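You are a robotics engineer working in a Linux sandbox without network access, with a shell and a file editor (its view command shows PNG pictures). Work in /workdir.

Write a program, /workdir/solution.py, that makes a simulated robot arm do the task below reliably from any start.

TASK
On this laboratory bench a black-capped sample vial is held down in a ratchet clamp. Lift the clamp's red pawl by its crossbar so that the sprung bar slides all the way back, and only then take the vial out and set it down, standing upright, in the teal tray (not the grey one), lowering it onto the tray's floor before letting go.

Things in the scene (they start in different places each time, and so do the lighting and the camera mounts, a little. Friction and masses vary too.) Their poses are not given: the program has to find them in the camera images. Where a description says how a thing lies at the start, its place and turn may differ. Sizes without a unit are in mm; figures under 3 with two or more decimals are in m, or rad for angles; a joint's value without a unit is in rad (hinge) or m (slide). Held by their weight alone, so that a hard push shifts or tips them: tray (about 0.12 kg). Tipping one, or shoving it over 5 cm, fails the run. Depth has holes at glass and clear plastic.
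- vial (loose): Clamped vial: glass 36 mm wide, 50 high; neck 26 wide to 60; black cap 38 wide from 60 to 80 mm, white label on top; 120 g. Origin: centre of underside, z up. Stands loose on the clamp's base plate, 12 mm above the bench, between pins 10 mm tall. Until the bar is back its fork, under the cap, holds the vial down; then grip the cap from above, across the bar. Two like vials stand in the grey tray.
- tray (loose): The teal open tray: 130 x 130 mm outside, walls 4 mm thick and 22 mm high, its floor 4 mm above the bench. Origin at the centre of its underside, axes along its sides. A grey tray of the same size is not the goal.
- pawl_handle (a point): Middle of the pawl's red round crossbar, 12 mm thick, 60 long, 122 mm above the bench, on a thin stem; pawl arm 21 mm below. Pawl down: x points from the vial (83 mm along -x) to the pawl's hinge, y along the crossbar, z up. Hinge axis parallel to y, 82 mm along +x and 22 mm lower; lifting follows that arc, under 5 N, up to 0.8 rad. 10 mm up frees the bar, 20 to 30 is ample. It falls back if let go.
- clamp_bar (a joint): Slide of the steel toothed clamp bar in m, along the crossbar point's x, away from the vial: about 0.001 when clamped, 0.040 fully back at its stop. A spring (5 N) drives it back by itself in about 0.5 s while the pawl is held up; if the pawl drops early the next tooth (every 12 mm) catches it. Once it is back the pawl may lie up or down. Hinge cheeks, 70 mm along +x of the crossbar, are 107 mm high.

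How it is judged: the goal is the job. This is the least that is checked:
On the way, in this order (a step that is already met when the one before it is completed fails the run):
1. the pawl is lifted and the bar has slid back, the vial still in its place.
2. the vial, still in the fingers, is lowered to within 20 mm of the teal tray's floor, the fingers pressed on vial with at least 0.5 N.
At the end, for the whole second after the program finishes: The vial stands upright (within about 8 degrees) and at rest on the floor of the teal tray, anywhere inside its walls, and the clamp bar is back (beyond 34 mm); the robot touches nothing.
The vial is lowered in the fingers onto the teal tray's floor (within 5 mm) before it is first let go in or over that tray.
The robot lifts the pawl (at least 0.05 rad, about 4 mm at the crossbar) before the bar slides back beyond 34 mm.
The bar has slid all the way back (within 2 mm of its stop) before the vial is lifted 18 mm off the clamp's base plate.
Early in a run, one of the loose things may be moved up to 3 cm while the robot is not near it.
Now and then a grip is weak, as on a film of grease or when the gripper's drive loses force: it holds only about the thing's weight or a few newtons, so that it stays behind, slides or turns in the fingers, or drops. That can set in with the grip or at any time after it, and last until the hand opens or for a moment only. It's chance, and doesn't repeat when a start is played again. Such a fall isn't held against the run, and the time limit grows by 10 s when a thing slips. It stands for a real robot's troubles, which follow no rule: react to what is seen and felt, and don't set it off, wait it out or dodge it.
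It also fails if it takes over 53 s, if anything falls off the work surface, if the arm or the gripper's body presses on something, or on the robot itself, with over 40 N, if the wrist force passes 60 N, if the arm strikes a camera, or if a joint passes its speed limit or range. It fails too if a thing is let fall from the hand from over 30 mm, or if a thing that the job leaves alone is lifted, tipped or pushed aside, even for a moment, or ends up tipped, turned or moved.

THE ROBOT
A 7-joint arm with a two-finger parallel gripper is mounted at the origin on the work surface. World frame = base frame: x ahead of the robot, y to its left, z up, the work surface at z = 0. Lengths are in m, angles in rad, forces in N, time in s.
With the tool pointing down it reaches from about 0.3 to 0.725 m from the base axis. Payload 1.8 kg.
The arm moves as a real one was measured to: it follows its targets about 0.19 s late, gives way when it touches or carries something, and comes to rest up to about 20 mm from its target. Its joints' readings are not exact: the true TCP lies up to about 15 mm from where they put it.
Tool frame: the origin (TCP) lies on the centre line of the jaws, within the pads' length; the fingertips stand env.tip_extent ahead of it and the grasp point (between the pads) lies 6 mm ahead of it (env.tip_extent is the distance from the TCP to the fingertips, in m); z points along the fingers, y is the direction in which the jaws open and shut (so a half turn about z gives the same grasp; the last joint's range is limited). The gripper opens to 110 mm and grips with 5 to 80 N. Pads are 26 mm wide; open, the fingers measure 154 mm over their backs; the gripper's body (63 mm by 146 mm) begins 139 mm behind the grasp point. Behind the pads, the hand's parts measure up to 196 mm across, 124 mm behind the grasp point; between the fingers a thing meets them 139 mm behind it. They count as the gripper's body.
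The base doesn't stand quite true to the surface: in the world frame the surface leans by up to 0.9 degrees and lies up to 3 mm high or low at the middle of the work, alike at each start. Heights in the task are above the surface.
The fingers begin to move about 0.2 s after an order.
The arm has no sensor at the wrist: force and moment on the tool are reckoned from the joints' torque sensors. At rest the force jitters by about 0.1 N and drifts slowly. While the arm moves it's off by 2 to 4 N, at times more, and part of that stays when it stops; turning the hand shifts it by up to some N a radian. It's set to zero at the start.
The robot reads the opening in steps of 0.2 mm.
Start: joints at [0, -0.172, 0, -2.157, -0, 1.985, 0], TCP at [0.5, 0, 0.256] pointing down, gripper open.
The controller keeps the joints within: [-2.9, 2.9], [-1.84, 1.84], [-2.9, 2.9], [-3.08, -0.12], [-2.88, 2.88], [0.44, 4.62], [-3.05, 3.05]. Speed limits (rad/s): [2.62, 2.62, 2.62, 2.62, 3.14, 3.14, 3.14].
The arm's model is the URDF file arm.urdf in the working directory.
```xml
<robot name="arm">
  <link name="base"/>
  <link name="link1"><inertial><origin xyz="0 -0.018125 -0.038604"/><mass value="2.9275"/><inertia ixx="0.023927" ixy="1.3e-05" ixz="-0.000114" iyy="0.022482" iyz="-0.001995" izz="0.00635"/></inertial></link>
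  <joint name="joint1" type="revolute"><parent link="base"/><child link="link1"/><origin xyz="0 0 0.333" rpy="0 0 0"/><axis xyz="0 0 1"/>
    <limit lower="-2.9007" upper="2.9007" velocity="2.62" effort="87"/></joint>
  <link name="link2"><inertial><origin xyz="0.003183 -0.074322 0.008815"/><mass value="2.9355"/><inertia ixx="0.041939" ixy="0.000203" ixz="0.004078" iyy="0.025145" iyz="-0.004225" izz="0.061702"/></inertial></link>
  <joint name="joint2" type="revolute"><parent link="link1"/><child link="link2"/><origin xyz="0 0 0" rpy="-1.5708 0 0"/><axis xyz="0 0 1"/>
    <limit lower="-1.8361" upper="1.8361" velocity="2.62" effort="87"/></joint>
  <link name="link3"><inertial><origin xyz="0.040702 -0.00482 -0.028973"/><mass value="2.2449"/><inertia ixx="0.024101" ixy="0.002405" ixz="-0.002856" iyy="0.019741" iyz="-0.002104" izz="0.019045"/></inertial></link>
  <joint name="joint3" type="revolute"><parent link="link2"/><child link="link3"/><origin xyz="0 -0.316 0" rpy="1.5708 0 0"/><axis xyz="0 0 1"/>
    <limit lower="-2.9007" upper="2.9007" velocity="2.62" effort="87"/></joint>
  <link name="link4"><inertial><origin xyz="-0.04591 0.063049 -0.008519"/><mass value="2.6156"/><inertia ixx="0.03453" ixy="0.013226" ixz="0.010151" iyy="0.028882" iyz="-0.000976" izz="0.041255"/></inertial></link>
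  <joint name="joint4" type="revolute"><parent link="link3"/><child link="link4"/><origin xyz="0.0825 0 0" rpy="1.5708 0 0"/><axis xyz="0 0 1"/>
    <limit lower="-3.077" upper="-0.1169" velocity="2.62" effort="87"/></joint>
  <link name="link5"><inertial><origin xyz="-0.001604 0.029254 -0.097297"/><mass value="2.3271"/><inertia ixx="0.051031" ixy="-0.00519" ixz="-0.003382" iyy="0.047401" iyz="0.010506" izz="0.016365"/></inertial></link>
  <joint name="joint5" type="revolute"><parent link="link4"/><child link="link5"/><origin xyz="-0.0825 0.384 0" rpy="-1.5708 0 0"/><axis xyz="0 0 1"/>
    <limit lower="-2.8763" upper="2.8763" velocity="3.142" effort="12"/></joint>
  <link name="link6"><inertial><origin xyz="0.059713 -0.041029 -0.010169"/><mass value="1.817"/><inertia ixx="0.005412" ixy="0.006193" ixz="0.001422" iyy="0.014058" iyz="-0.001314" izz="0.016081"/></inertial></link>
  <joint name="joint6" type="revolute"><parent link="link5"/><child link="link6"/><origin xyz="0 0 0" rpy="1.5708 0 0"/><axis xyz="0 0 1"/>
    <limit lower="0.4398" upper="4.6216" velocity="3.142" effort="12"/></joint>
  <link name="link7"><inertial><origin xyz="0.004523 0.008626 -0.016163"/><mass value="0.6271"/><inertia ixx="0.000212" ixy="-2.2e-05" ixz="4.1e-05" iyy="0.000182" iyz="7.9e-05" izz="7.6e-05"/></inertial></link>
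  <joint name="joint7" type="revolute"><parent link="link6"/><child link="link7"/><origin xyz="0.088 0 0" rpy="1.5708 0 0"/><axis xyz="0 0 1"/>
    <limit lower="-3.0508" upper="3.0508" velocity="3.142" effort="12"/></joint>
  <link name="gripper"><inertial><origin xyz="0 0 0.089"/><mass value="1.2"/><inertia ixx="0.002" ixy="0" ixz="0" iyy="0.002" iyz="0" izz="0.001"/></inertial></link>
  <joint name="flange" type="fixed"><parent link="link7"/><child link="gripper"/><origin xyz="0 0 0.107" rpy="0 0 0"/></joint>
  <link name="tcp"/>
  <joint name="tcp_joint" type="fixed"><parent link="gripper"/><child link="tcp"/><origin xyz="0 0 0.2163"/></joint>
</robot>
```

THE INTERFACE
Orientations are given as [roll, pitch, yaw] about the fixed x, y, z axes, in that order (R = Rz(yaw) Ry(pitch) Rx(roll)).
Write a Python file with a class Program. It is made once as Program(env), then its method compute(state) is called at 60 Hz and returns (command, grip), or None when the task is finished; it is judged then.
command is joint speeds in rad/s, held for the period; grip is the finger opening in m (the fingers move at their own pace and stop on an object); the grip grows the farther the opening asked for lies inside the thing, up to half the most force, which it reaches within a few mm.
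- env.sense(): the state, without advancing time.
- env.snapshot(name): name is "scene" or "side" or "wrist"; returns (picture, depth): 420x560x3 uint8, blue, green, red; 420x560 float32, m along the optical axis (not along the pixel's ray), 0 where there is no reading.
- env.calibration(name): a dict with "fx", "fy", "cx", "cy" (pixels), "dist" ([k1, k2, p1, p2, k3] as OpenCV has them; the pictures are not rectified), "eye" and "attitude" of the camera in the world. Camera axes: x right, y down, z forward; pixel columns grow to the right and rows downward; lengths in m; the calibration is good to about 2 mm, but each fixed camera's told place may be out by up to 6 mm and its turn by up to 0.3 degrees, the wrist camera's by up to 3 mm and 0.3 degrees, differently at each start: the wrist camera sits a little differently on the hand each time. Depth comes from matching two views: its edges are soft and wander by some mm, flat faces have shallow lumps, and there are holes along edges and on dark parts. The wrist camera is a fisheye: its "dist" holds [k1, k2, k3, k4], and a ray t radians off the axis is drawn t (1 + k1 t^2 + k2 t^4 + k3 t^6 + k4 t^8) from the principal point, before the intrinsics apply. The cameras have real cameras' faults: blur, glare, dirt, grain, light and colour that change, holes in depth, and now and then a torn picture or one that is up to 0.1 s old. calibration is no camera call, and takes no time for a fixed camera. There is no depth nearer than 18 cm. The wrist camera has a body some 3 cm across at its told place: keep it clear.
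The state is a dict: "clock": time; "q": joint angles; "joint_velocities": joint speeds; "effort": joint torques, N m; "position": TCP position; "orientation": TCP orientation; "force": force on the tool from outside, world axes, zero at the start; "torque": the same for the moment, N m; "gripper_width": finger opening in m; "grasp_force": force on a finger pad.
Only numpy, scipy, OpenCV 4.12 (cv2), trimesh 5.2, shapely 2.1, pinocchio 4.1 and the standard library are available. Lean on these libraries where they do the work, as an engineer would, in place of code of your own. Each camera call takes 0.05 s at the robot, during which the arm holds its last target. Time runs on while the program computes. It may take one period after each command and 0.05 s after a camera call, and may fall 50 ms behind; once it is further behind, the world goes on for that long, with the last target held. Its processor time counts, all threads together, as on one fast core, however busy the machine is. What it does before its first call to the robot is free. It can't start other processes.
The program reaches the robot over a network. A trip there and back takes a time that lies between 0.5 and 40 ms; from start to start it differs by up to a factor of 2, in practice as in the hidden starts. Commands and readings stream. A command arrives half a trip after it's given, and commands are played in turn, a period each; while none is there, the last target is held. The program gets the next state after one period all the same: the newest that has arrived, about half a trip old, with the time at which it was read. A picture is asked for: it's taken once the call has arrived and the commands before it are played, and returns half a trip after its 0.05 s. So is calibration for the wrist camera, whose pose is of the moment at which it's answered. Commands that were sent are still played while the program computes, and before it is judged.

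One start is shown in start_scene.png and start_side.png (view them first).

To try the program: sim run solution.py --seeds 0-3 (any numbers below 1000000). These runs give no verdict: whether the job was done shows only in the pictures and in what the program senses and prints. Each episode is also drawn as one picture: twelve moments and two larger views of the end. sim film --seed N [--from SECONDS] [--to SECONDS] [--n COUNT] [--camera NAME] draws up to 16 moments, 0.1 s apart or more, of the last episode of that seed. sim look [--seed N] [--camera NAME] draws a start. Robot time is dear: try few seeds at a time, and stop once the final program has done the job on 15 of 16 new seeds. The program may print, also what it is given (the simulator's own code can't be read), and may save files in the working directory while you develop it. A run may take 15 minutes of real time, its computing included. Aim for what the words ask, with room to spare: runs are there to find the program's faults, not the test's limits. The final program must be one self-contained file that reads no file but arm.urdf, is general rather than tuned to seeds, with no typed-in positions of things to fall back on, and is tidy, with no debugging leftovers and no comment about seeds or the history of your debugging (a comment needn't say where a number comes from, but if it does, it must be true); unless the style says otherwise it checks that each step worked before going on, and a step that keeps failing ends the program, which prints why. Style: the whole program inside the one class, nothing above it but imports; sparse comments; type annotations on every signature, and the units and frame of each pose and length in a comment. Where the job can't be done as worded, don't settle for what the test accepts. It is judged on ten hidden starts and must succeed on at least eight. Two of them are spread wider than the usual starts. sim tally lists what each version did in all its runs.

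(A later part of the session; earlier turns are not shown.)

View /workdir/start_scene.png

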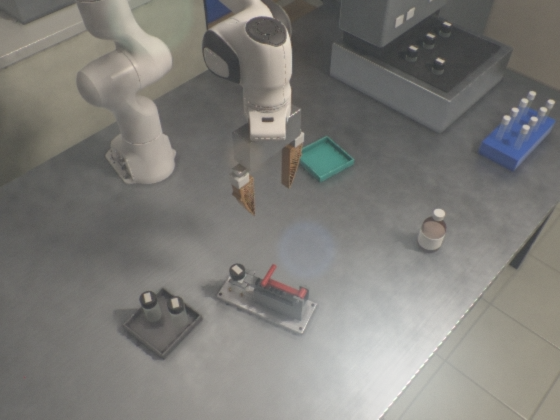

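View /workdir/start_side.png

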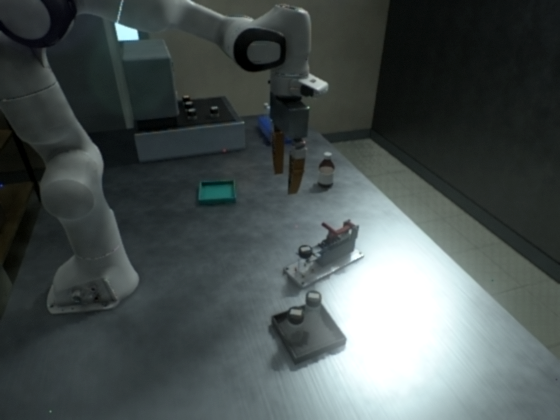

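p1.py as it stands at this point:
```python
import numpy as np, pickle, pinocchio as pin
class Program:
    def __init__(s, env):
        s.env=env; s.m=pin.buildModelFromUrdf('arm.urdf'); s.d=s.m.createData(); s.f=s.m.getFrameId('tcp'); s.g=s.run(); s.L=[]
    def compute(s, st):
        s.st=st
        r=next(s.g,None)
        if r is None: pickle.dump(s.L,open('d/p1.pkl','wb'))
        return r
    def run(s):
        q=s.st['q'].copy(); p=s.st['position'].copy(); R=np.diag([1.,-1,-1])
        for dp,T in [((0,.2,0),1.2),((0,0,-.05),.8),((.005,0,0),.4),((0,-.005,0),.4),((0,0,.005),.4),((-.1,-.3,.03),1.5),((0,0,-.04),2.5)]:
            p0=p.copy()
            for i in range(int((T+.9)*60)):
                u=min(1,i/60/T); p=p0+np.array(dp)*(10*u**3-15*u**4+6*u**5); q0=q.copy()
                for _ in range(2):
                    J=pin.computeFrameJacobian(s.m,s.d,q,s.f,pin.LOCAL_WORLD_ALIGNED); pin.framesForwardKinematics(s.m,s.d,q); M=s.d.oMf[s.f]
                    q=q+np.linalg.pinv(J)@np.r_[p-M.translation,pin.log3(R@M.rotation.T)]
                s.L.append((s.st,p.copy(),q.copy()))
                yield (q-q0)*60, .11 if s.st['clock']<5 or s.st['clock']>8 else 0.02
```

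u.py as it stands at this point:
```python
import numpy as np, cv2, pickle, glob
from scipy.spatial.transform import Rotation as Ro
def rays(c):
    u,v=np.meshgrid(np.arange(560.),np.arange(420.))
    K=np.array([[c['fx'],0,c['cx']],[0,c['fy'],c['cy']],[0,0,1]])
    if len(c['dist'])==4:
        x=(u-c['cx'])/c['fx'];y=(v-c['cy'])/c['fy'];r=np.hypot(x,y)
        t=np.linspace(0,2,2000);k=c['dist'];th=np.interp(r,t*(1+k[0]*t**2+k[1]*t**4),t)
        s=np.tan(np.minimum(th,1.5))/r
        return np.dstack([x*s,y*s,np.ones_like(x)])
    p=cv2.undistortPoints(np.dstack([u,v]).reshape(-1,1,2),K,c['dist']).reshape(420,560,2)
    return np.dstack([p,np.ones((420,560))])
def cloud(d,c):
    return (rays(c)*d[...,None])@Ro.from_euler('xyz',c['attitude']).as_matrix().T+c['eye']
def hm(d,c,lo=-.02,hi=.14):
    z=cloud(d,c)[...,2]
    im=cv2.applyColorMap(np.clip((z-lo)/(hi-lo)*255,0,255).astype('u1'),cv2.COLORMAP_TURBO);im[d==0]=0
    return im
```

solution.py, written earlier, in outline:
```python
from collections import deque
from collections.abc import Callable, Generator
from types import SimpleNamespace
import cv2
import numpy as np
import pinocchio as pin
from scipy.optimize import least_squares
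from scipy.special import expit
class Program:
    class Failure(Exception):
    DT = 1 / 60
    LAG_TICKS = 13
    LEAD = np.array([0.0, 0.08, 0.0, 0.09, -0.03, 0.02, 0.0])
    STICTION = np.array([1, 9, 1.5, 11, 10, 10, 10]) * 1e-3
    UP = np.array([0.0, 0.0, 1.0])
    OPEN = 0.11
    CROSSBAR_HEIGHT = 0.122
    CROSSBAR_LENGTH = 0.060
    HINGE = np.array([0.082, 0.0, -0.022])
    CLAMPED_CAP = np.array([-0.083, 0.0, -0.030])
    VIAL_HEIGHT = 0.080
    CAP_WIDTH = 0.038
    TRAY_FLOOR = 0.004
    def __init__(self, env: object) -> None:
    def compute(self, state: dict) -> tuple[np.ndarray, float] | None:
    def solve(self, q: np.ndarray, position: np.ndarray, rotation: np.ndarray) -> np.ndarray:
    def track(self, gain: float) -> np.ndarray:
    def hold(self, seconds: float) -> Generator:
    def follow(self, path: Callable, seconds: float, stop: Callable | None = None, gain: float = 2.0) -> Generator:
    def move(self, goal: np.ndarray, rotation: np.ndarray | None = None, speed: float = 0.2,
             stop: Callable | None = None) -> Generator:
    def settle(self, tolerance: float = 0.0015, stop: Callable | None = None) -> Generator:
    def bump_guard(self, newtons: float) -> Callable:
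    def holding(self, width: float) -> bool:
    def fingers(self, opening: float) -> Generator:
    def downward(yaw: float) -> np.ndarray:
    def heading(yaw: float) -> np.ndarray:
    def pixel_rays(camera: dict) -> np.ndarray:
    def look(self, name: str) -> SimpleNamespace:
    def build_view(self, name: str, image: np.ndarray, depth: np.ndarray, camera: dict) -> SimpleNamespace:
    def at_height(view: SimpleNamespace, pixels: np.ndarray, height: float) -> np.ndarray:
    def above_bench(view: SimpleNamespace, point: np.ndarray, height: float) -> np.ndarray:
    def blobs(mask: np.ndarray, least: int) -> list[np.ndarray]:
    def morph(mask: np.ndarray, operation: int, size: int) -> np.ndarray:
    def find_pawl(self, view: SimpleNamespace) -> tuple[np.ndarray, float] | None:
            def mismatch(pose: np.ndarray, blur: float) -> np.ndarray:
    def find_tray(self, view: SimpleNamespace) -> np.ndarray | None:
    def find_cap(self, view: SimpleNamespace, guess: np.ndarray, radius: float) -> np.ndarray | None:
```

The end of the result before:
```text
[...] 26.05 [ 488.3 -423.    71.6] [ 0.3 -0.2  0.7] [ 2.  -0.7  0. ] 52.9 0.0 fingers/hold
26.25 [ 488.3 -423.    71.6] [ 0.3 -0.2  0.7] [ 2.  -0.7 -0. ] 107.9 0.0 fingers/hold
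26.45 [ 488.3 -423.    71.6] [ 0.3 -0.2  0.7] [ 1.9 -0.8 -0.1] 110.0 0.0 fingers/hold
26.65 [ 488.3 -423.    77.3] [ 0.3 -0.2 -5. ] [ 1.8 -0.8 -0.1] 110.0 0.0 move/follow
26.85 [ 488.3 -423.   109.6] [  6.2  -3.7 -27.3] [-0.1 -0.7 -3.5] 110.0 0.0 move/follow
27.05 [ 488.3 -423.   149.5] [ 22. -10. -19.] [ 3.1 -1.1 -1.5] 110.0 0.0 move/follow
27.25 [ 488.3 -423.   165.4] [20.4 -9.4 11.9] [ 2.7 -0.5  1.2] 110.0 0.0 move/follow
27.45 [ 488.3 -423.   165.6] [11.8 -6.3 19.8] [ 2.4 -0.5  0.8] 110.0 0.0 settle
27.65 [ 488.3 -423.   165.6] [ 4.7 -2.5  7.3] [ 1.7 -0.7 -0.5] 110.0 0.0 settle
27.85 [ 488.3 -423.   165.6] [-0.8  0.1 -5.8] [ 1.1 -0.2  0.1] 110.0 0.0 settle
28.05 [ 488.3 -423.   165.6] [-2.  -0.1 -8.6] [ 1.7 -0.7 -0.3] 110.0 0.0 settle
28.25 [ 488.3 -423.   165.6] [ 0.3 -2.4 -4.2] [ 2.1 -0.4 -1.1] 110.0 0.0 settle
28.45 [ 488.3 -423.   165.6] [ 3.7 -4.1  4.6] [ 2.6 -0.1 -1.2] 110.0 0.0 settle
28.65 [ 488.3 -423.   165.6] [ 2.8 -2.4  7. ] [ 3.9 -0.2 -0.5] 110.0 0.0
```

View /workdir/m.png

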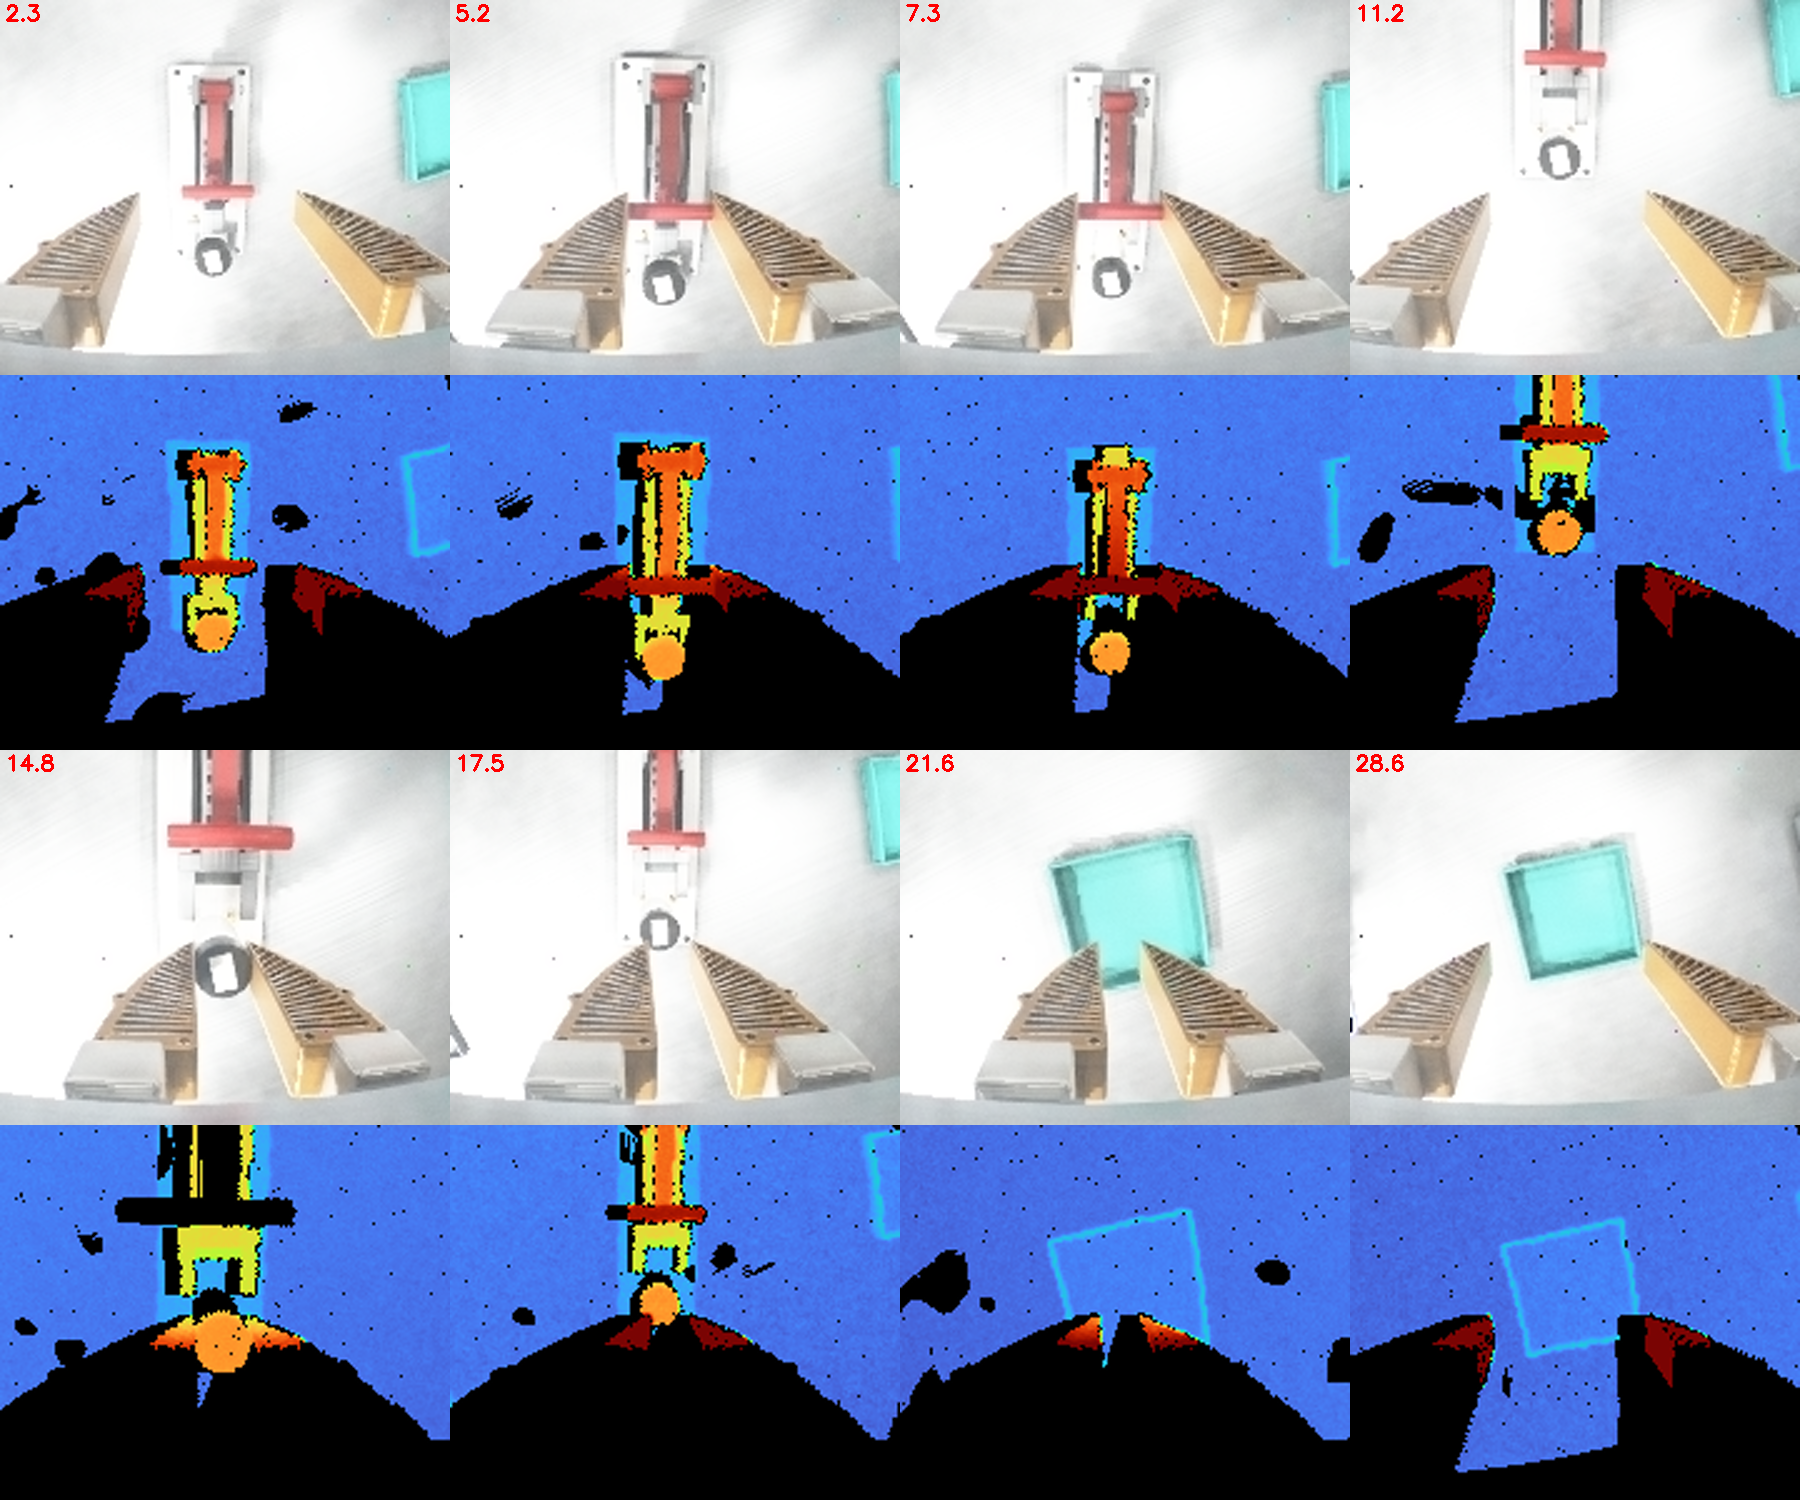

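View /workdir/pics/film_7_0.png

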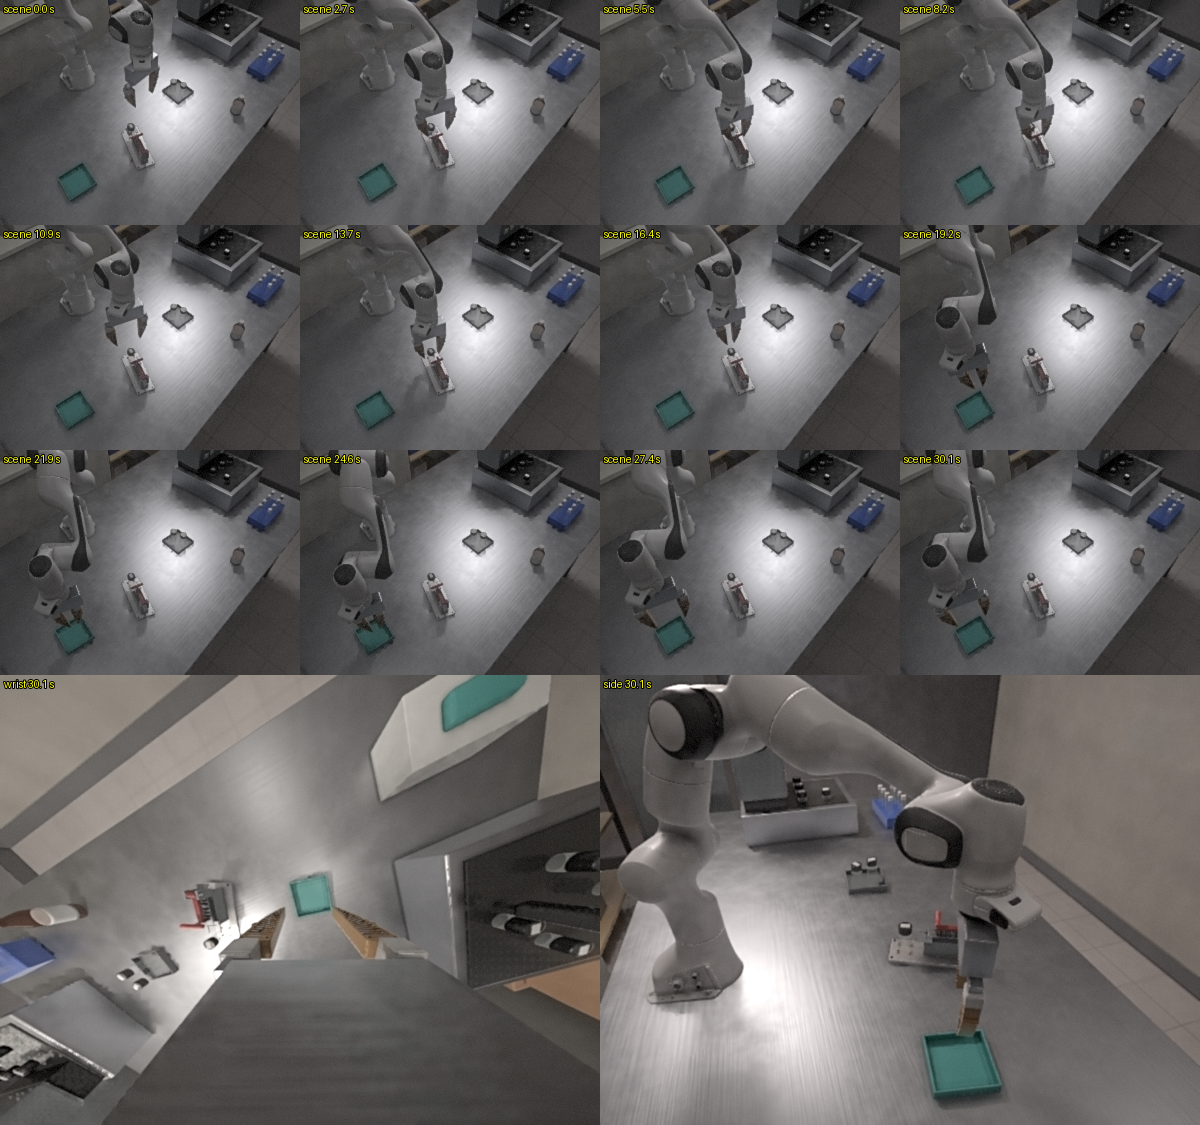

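```bash
cd /workdir; cp d/p1.pkl d/p1a.pkl; sed -i 's/for dp,T in .*/for dp,T in [((0,0,.1),.8),((0,0,-.1),1.6),((.1,0,0),.8),((-.1,-.35,0),1.6),((0,0,.08),1.5),((0,0,-.08),.7),((-.05,.3,0),2.),((0,0,.04),1.5)]:/; s/, .11 if.*/, .11/' p1.py; sim run p1.py --seeds 2; cat > a3.py <<'E'
import pickle,numpy as np,pinocchio as pin
from scipy.signal import savgol_filter as sg
np.set_printoptions(precision=4,suppress=True,linewidth=200)
m=pin.buildModelFromUrdf('arm.urdf');d=m.createData()
for f in ('p1a','p1'):
  L=pickle.load(open(f'd/{f}.pkl','rb'))
  Q=np.array([s['q'] for s,_,_ in L]);C=np.array([q for _,_,q in L]);t=np.arange(len(L))/60
  V=sg(Q,9,3,1,1/60,axis=0);A=sg(Q,11,3,2,1/60,axis=0)
  T=np.array([pin.rnea(m,d,q,v,a)-pin.computeGeneralizedGravity(m,m.createData(),q) for q,v,a in zip(Q,V,A)])
  for j in range(7):
    k=abs(V[:,j])>.015;R=[]
    X=np.c_[V[:,j],T[:,j],A[:,j],np.sign(V[:,j]),np.ones(len(t))][k]
    for dl in np.arange(0,.2,.01):
        y=(np.interp(t-dl,t,C[:,j])-Q[:,j])[k];w=np.linalg.lstsq(X,y)[0];R.append(((X@w-y).std(),dl,w))
    b=min(R,key=lambda r:r[0]);print(j,'%.4f %.2f'%b[:2],b[2],'| %.4f'%R[3][0],R[3][2])
E
python3 a3.py
```

View /workdir/m2.png

```text
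seed 2: ran (19.01 s)
  peaks (forces smoothed over 0.04 s; joint_speed as a share of its limit): {'wrist_N': 1.8, 'joint_speed': 0.27}
seed 2 drawn, picture: /workdir/pics/film_8_2.png
1 run
0 0.0004 0.08 [0.1053 0.0028 0.0063 0.0048 0.0001] | 0.0005 [ 0.1347  0.0008  0.0181  0.0079 -0.0004]
1 0.0060 0.19 [ 0.1102  0.0056 -0.0049  0.0084 -0.0075] | 0.0078 [ 0.2312 -0.0005  0.0289  0.0146 -0.0126]
2 0.0002 0.10 [0.0939 0.0018 0.0037 0.002  0.0018] | 0.0007 [0.1455 0.0002 0.0158 0.0059 0.0011]
3 0.0048 0.15 [0.1673 0.0012 0.0004 0.0098 0.0038] | 0.0065 [ 0.2684 -0.0025  0.0234  0.0116  0.0039]
4 0.0001 0.07 [ 0.1102  0.0089  0.0016  0.0133 -0.0007] | 0.0003 [ 0.1354  0.0054  0.0067  0.0138 -0.0011]
5 0.0010 0.10 [ 0.1004 -0.0482  0.0002  0.0133  0.0077] | 0.0015 [ 0.1453 -0.0491  0.009   0.0153  0.0073]
6 0.0013 0.09 [ 0.1083 -2.285   0.0055  0.0199 -0.0016] | 0.0017 [ 0.1514 -2.5285  0.013   0.0252 -0.0023]
0 0.0007 0.19 [ 0.0208  0.0072 -0.0171  0.0016  0.001 ] | 0.0009 [ 0.1488  0.0025  0.0118  0.0072 -0.0003]
1 0.0091 0.19 [ 0.1285  0.0052 -0.0056  0.0042 -0.0068] | 0.0136 [ 0.2673  0.0009  0.0267  0.0049 -0.0072]
2 0.0004 0.12 [ 0.0686 -0.0015  0.0101  0.0028  0.0017] | 0.0005 [ 0.1454 -0.0018  0.0212  0.005   0.0015]
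3 0.0125 0.11 [ 0.1705 -0.0021  0.0067  0.0146 -0.0001] | 0.0135 [ 0.2288 -0.0052  0.0229  0.0183 -0.0006]
4 0.0002 0.12 [ 0.1013  0.0095  0.0017  0.0225 -0.0019] | 0.0006 [ 0.1605 -0.0061  0.0125  0.0242 -0.0009]
5 0.0056 0.07 [ 0.126  -0.0432  0.0049  0.0279 -0.0021] | 0.0059 [ 0.1538 -0.0522  0.0096  0.0289 -0.0023]
6 0.0021 0.07 [ 0.136   1.4532  0.0122  0.0213 -0.0002] | 0.0022 [ 0.1694  1.6601  0.0186  0.0234 -0.0006]
```

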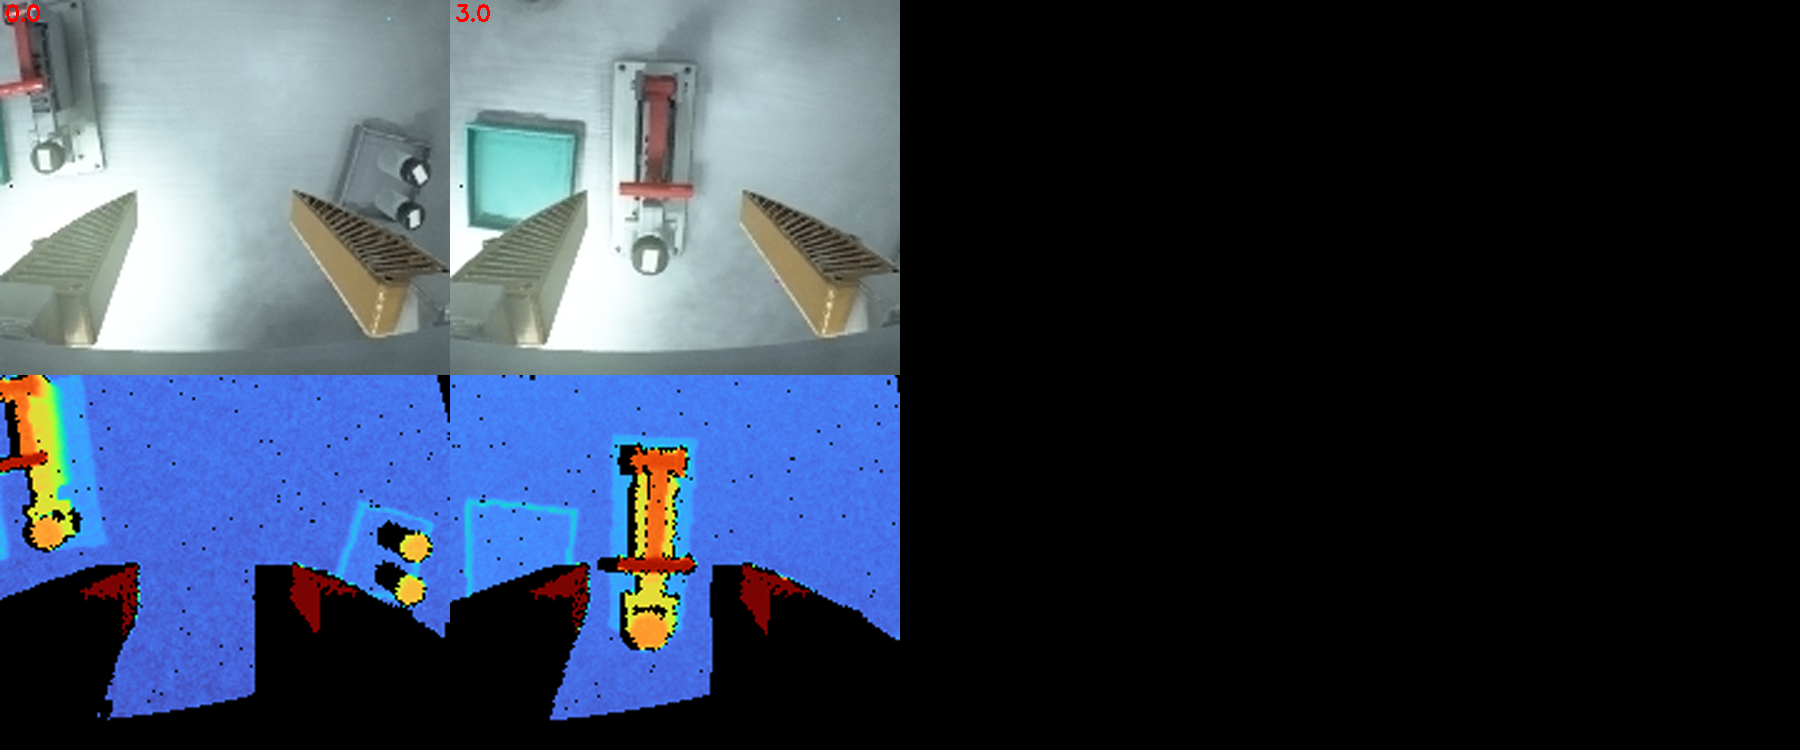

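```bash
cd /workdir; cat > a4.py <<'E'
import pickle,numpy as np,cv2
L=pickle.load(open(f'd/p1.pkl','rb'))
Q=np.array([s['q'] for s,_,_ in L]);C=np.array([q for _,_,q in L]);t=np.arange(len(L))/60
im=np.full((1200,1800,3),255,'u1')
for r,j in enumerate((0,1,3,5)):
    y0=150+300*r
    e=np.interp(t-.19,t,C[:,j])-Q[:,j]
    for y,c in ((0*t,(200,200,200)),(np.gradient(C[:,j])*60*250,(0,160,0)),(np.gradient(Q[:,j])*60*250,(255,0,0)),(e*2000,(0,0,255))):
        cv2.polylines(im,[np.c_[t*98,y0-y].astype('i4')],0,c,1,cv2.LINE_AA)
cv2.imwrite('m.png',im)
E
python3 a4.py
cat > off.py <<'E'
from u import *
import solution
np.set_printoptions(precision=4,suppress=True,linewidth=200)
D0=pickle.load(open(sorted(glob.glob('d/s*'))[0],'rb'))
class E:
    tip_extent=.025
    def calibration(s,n):return D0[n+'c']
    def sense(s):return D0['st']
P=solution.Program(E());P.dbg=None
def views(n): return pickle.load(open(f'd/r{n}.pkl','rb'))[1]
E
python3 -c "
from off import *
s,a=views(1617892140)[-1];v=P.build_view(*a);print(P.find_pawl(v),P.dbg)
print(a[1][172:220:2,289])
"
```

View /workdir/m.png

```text
None 0.6134582818803457
[[ 65  64 101]
 [ 72  72 122]
 [ 72  72 126]
 [ 62  62 114]
 [ 75  75 125]
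 [ 82  82 132]
 [ 83  83 133]
 [ 83  83 133]
 [ 86  87 137]
 [ 91  93 144]
 [ 94  96 147]
 [ 93  95 146]
 [ 97  99 150]
 [ 99 101 149]
 [ 89  92 134]
 [ 85  89 123]
 [ 69  74 100]
 [ 65  71  90]
 [ 62  68  83]
 [ 66  72  88]
 [ 59  67  96]
 [ 60  68 124]
 [107 114 186]
 [133 138 190]]
```

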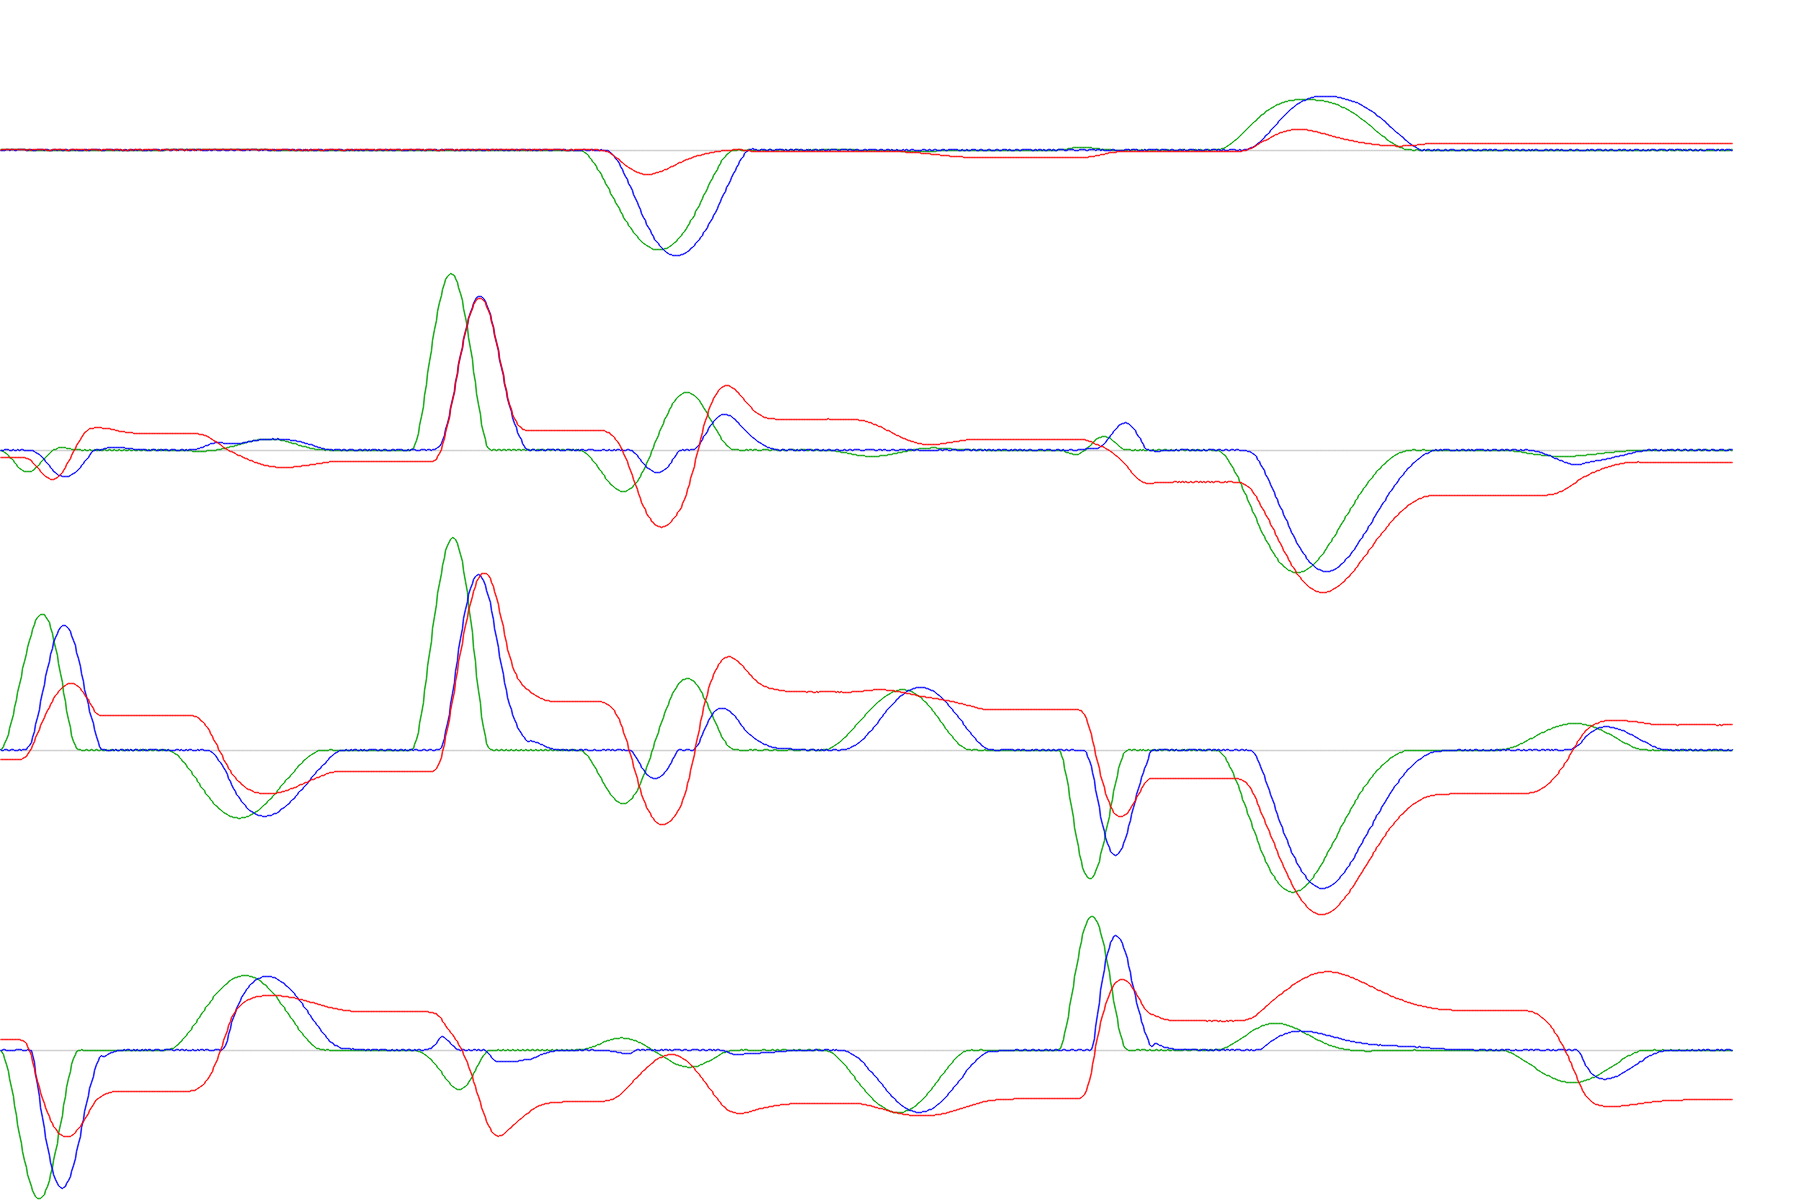

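```bash
cd /workdir; cat > a5.py <<'E'
import pickle,numpy as np,pinocchio as pin
from scipy.signal import savgol_filter as sg
np.set_printoptions(precision=2,suppress=True,linewidth=200)
m=pin.buildModelFromUrdf('arm.urdf');d=m.createData();F=m.getFrameId('tcp')
for f in ('p1a','p1'):
  L=pickle.load(open(f'd/{f}.pkl','rb'))
  Q=np.array([s['q'] for s,_,_ in L]);C=np.array([q for _,_,q in L]);t=np.arange(len(L))/60
  C=C-Q[0]+[0,-.172,0,-2.157,0,1.985,0]
  V=sg(Q,9,3,1,1/60,axis=0);A=sg(Q,11,3,2,1/60,axis=0)
  G=np.array([pin.computeGeneralizedGravity(m,d,q).copy() for q in Q])
  T=np.array([pin.rnea(m,d,q,v,a).copy() for q,v,a in zip(Q,V,A)])-G
  J=np.array([pin.computeFrameJacobian(m,d,q,m.getFrameId('gripper'),pin.LOCAL_WORLD_ALIGNED).copy() for q in Q])
  Jl=np.einsum('nki,nkj->nij',J[:,:3],J[:,:3]);Ja=np.einsum('nki,nkj->nij',J[:,3:],J[:,3:])
  mv=lambda M,x:np.einsum('nij,nj->ni',M,x)[...,None];dg=lambda x:x[...,None]*np.eye(7)
  k=abs(V)>.02
  for dl in (.04,.06,.08,.1,.12):
    E=np.array([np.interp(t-dl,t,C[:,j]) for j in range(7)]).T-Q
    y=E*[40,30,50,25,35,25,10]
    X=np.concatenate([-mv(Jl,E),-mv(Ja,E),mv(Jl,V),mv(Ja,V),T[...,None],A[...,None],dg(V),dg(np.sign(V)),dg(V*0+1)],2)
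    w=np.linalg.lstsq(X[k],y[k])[0];print(dl,round((X[k]@w-y[k]).std(),3),w[:6],w[6:13],w[13:20],w[20:])
E
python3 a5.py
```

```text
0.04 0.119 [165.59  -8.55  14.86   1.69   0.68   0.34] [10.03  7.34 10.69  6.49  5.13  3.98  1.54] [0.87 0.84 0.85 0.69 0.53 0.39 0.09] [ 0.03 -0.78  0.14  0.27  0.1  -0.06 -0.  ]
0.06 0.089 [259.49   0.96  25.12   1.97   0.88   0.24] [8.78 7.46 9.42 6.21 4.65 3.52 1.45] [0.85 0.89 0.81 0.79 0.69 0.47 0.21] [ 0.09 -1.01  0.2   0.52  0.09  0.02 -0.02]
0.08 0.062 [334.82   9.34  30.74   1.65   0.96   0.14] [7.3  7.5  7.97 5.98 4.04 2.96 1.33] [0.76 0.89 0.7  0.85 0.8  0.54 0.32] [ 0.17 -1.19  0.27  0.72  0.08  0.09 -0.03]
0.1 0.053 [303.9    9.7   23.45   0.57   0.76   0.07] [6.17 7.06 6.74 5.68 3.35 2.45 1.12] [0.56 0.77 0.49 0.76 0.74 0.52 0.32] [ 0.2  -1.09  0.29  0.66  0.07  0.12 -0.03]
0.12 0.058 [211.76   4.77  11.49  -0.34   0.48   0.05] [5.55 6.28 5.86 5.23 2.69 2.03 0.89] [0.39 0.61 0.31 0.61 0.6  0.44 0.23] [ 0.16 -0.83  0.26  0.46  0.06  0.11 -0.02]
0.04 0.157 [178.2    4.19  15.17   1.36   0.72   0.34] [11.78  7.78 12.98  6.71  4.96  3.56  1.63] [0.64 0.79 0.66 0.81 0.71 0.59 0.3 ] [-0.01 -0.78 -0.12  0.39  0.01  0.01 -0.02]
0.06 0.116 [257.92   7.07  24.45   1.22   0.86   0.24] [ 9.67  7.58 10.79  6.48  4.6   3.18  1.49] [0.71 0.87 0.69 0.85 0.75 0.58 0.32] [ 0.03 -1.02 -0.02  0.57  0.03  0.04 -0.02]
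0.08 0.081 [339.82  10.94  31.85   0.92   0.96   0.15] [7.15 7.47 8.16 6.21 4.24 2.74 1.34] [0.72 0.93 0.68 0.86 0.8  0.58 0.35] [ 0.08 -1.27  0.1   0.75  0.05  0.08 -0.03]
0.1 0.077 [371.51  13.96  31.26   0.44   0.9    0.06] [4.97 7.29 5.8  5.81 3.85 2.26 1.19] [0.63 0.91 0.57 0.81 0.85 0.62 0.37] [ 0.13 -1.38  0.2   0.83  0.05  0.11 -0.04]
0.12 0.103 [314.63  13.73  20.84  -0.02   0.68  -0.  ] [4.19 6.8  4.68 5.22 3.34 1.77 1.  ] [0.43 0.78 0.4  0.7  0.85 0.65 0.36] [ 0.14 -1.23  0.21  0.7   0.03  0.09 -0.04]
```

```bash
cd /workdir; sed -i 's/for dl in (.04.*/for dl in (.08,.09,.1):/; s/^    w=np.linalg.lstsq.*/    y=y-X[...,:5]@[400,15,37,1,1];X=X[...,5:];w=np.linalg.lstsq(X[k],y[k])[0];print(dl,round((X[k]@w-y[k]).std(),3),w[:1],w[1:8],w[8:15],w[15:])/' a5.py; python3 a5.py
cat > a6.py <<'E'
import numpy as np,pinocchio as pin,itertools
from collections import deque
from multiprocessing import Pool
np.set_printoptions(precision=1,suppress=True,linewidth=200)
m=pin.buildModelFromUrdf('arm.urdf');d=m.createData();F=m.getFrameId('tcp');G=m.getFrameId('gripper')
KQ=np.diag([40,30,50,25,35,25,10.]);DQ=np.diag([6.3,7.4,7,6,3.9,2.6,1.25]);KX=np.diag([400]*3+[15]*3);DX=np.diag([37]*3+[1]*3)
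FR=np.array([.68,.92,.62,.87,.85,.6,.37]);B=np.array([.15,-1.35,.2,.8,.05,.1,-.04])
def KDM(q):
    J=pin.computeFrameJacobian(m,d,q,G,pin.LOCAL_WORLD_ALIGNED);return KQ+J.T@KX@J,DQ+J.T@DX@J,pin.crba(m,d,q)+.1*np.eye(7)
def fk(q): pin.framesForwardKinematics(m,d,q);return d.oMf[F].translation.copy()
def run(a):
  kp,ki,ff,w,leak=a;out=[]
  for seed,dl in ((0,5),(1,7),(2,6)):
    rg=np.random.default_rng(seed);fr=FR*rg.uniform(.85,1.15,7)
    q=np.array([0,-.172,0,-2.157,0,1.985,0]);v=np.zeros(7);qr=q.copy();vr=v.copy();p=fk(q);R=np.diag([1.,-1,-1])
    buf=deque([q.copy()]*dl);past=deque([q.copy()]*6,6);I=np.zeros(7);sl=np.zeros(7)
    for dp,T in [((.07,.15,-.06),1.2),((0,0,-.05),1.),((0,0,.05),.7),((-.1,0,0),.9),((.02,0,-.04),.7),((0,0,-.04),1.),((0,0,.04),1.),((0,-.4,0),2.),((0,.004,0),.4)]:
      p0=p.copy();E=[]
      for i in range(int((T+1)*60)):
        u=min(1,i/60/T);p=p0+np.array(dp)*(10*u**3-15*u**4+6*u**5);q0=qr
        J=pin.computeFrameJacobian(m,d,qr,F,pin.LOCAL_WORLD_ALIGNED);x=fk(qr);qr=qr+J.T@np.linalg.solve(J@J.T,np.r_[p-x,pin.log3(R@d.oMf[F].rotation.T)])
        v1=(qr-q0)*60;ar=(v1-vr)*60;vr=v1;K,D,M=KDM(qr)
        e=past[0]-q;E.append(np.linalg.norm(fk(past[0])-fk(q))*1e3);past.append(qr)
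        I=I*(1-leak/60)+ki*e/60
        sl=np.clip(sl+(vr+w*e)/60/.002,-1,1)
        buf.append(qr+kp*e+I+np.linalg.solve(K,D@vr+M@ar+ff*FR*sl+B));c=buf.popleft()
        K,D,M=KDM(q);h=1/180;A=M+h*D
        for _ in range(3):
            b=M@v+h*(K@(c-q)-B*1.15)
            for _ in range(3): v=np.linalg.solve(A+h*np.diag(fr/np.maximum(abs(v),.0007)),b)
            q=q+h*v
      n=int(T*60);out.append([max(E),E[n+9],E[n+24],E[-2]])
  out=np.array(out);return a,out.mean(0),out.max(0)
for r in Pool(4).map(run,list(itertools.product((0,.4),(0,1.),(.7,.9),(0,1.5),(0,)))):print(*r)
E
OMP_NUM_THREADS=1 python3 a6.py
```

```text
0.08 0.131 [0.22] [7.48 7.98 8.17 6.06 4.03 2.7  1.31] [0.87 0.96 0.79 0.95 0.9  0.61 0.42] [ 0.2  -1.36  0.3   0.88  0.08  0.13 -0.04]
0.09 0.069 [0.11] [5.55 7.56 6.5  5.87 3.52 2.61 1.24] [0.74 0.91 0.67 0.91 0.86 0.59 0.41] [ 0.23 -1.36  0.3   0.88  0.06  0.14 -0.04]
0.1 0.076 [0.01] [3.58 7.14 4.8  5.68 2.99 2.52 1.17] [0.62 0.86 0.55 0.86 0.81 0.57 0.4 ] [ 0.25 -1.35  0.3   0.89  0.05  0.16 -0.04]
0.08 0.133 [0.21] [7.81 7.69 8.81 6.45 4.03 2.6  1.37] [0.81 1.08 0.77 0.93 0.82 0.61 0.4 ] [ 0.1  -1.46  0.09  0.9   0.08  0.12 -0.04]
0.09 0.08 [0.11] [5.41 7.59 6.4  6.04 3.95 2.49 1.29] [0.74 0.96 0.67 0.87 0.86 0.61 0.39] [ 0.12 -1.47  0.19  0.9   0.06  0.12 -0.04]
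0.1 0.103 [0.02] [2.98 7.49 3.96 5.61 3.86 2.37 1.2 ] [0.67 0.85 0.57 0.81 0.9  0.62 0.39] [ 0.14 -1.47  0.29  0.89  0.04  0.13 -0.04]
(0, 0, 0.7, 0, 0) [4.4 1.9 1.8 1.6] [9.9 3.7 3.  2.7]
(0, 0, 0.7, 1.5, 0) [4.2 1.8 1.7 1.5] [9.9 3.1 2.7 2.3]
(0, 0, 0.9, 0, 0) [4.1 1.3 1.1 1.2] [8.9 2.4 1.9 2.1]
(0, 0, 0.9, 1.5, 0) [3.5 1.1 1.  1. ] [9.  1.7 1.6 1.5]
(0, 1.0, 0.7, 0, 0) [4.4 2.  1.7 1.3] [9.2 5.1 5.  4.4]
(0, 1.0, 0.7, 1.5, 0) [4.1 1.9 1.5 1. ] [9.1 5.3 5.1 3.1]
(0, 1.0, 0.9, 0, 0) [4.3 2.1 2.1 2.1] [9.4 4.6 4.6 4.2]
(0, 1.0, 0.9, 1.5, 0) [3.5 1.7 1.7 1.2] [7.6 4.9 4.8 2.6]
(0.4, 0, 0.7, 0, 0) [3.8 1.3 1.2 1.1] [8.1 2.6 2.  1.9]
(0.4, 0, 0.7, 1.5, 0) [3.7 1.2 1.1 1. ] [8.1 2.2 1.7 1.5]
(0.4, 0, 0.9, 0, 0) [3.6 1.1 1.  1.1] [6.7 2.  2.  2. ]
(0.4, 0, 0.9, 1.5, 0) [3.2 0.9 0.9 0.9] [6.9 2.  1.8 1.6]
(0.4, 1.0, 0.7, 0, 0) [3.9 1.5 1.4 1.2] [7.9 3.1 3.  2.7]
(0.4, 1.0, 0.7, 1.5, 0) [3.6 1.4 1.2 0.9] [7.9 3.  3.  2.2]
(0.4, 1.0, 0.9, 0, 0) [3.8 1.6 1.7 1.7] [7.9 4.1 4.2 4.3]
(0.4, 1.0, 0.9, 1.5, 0) [3.1 1.4 1.4 1. ] [6.4 3.1 2.9 2.3]
```

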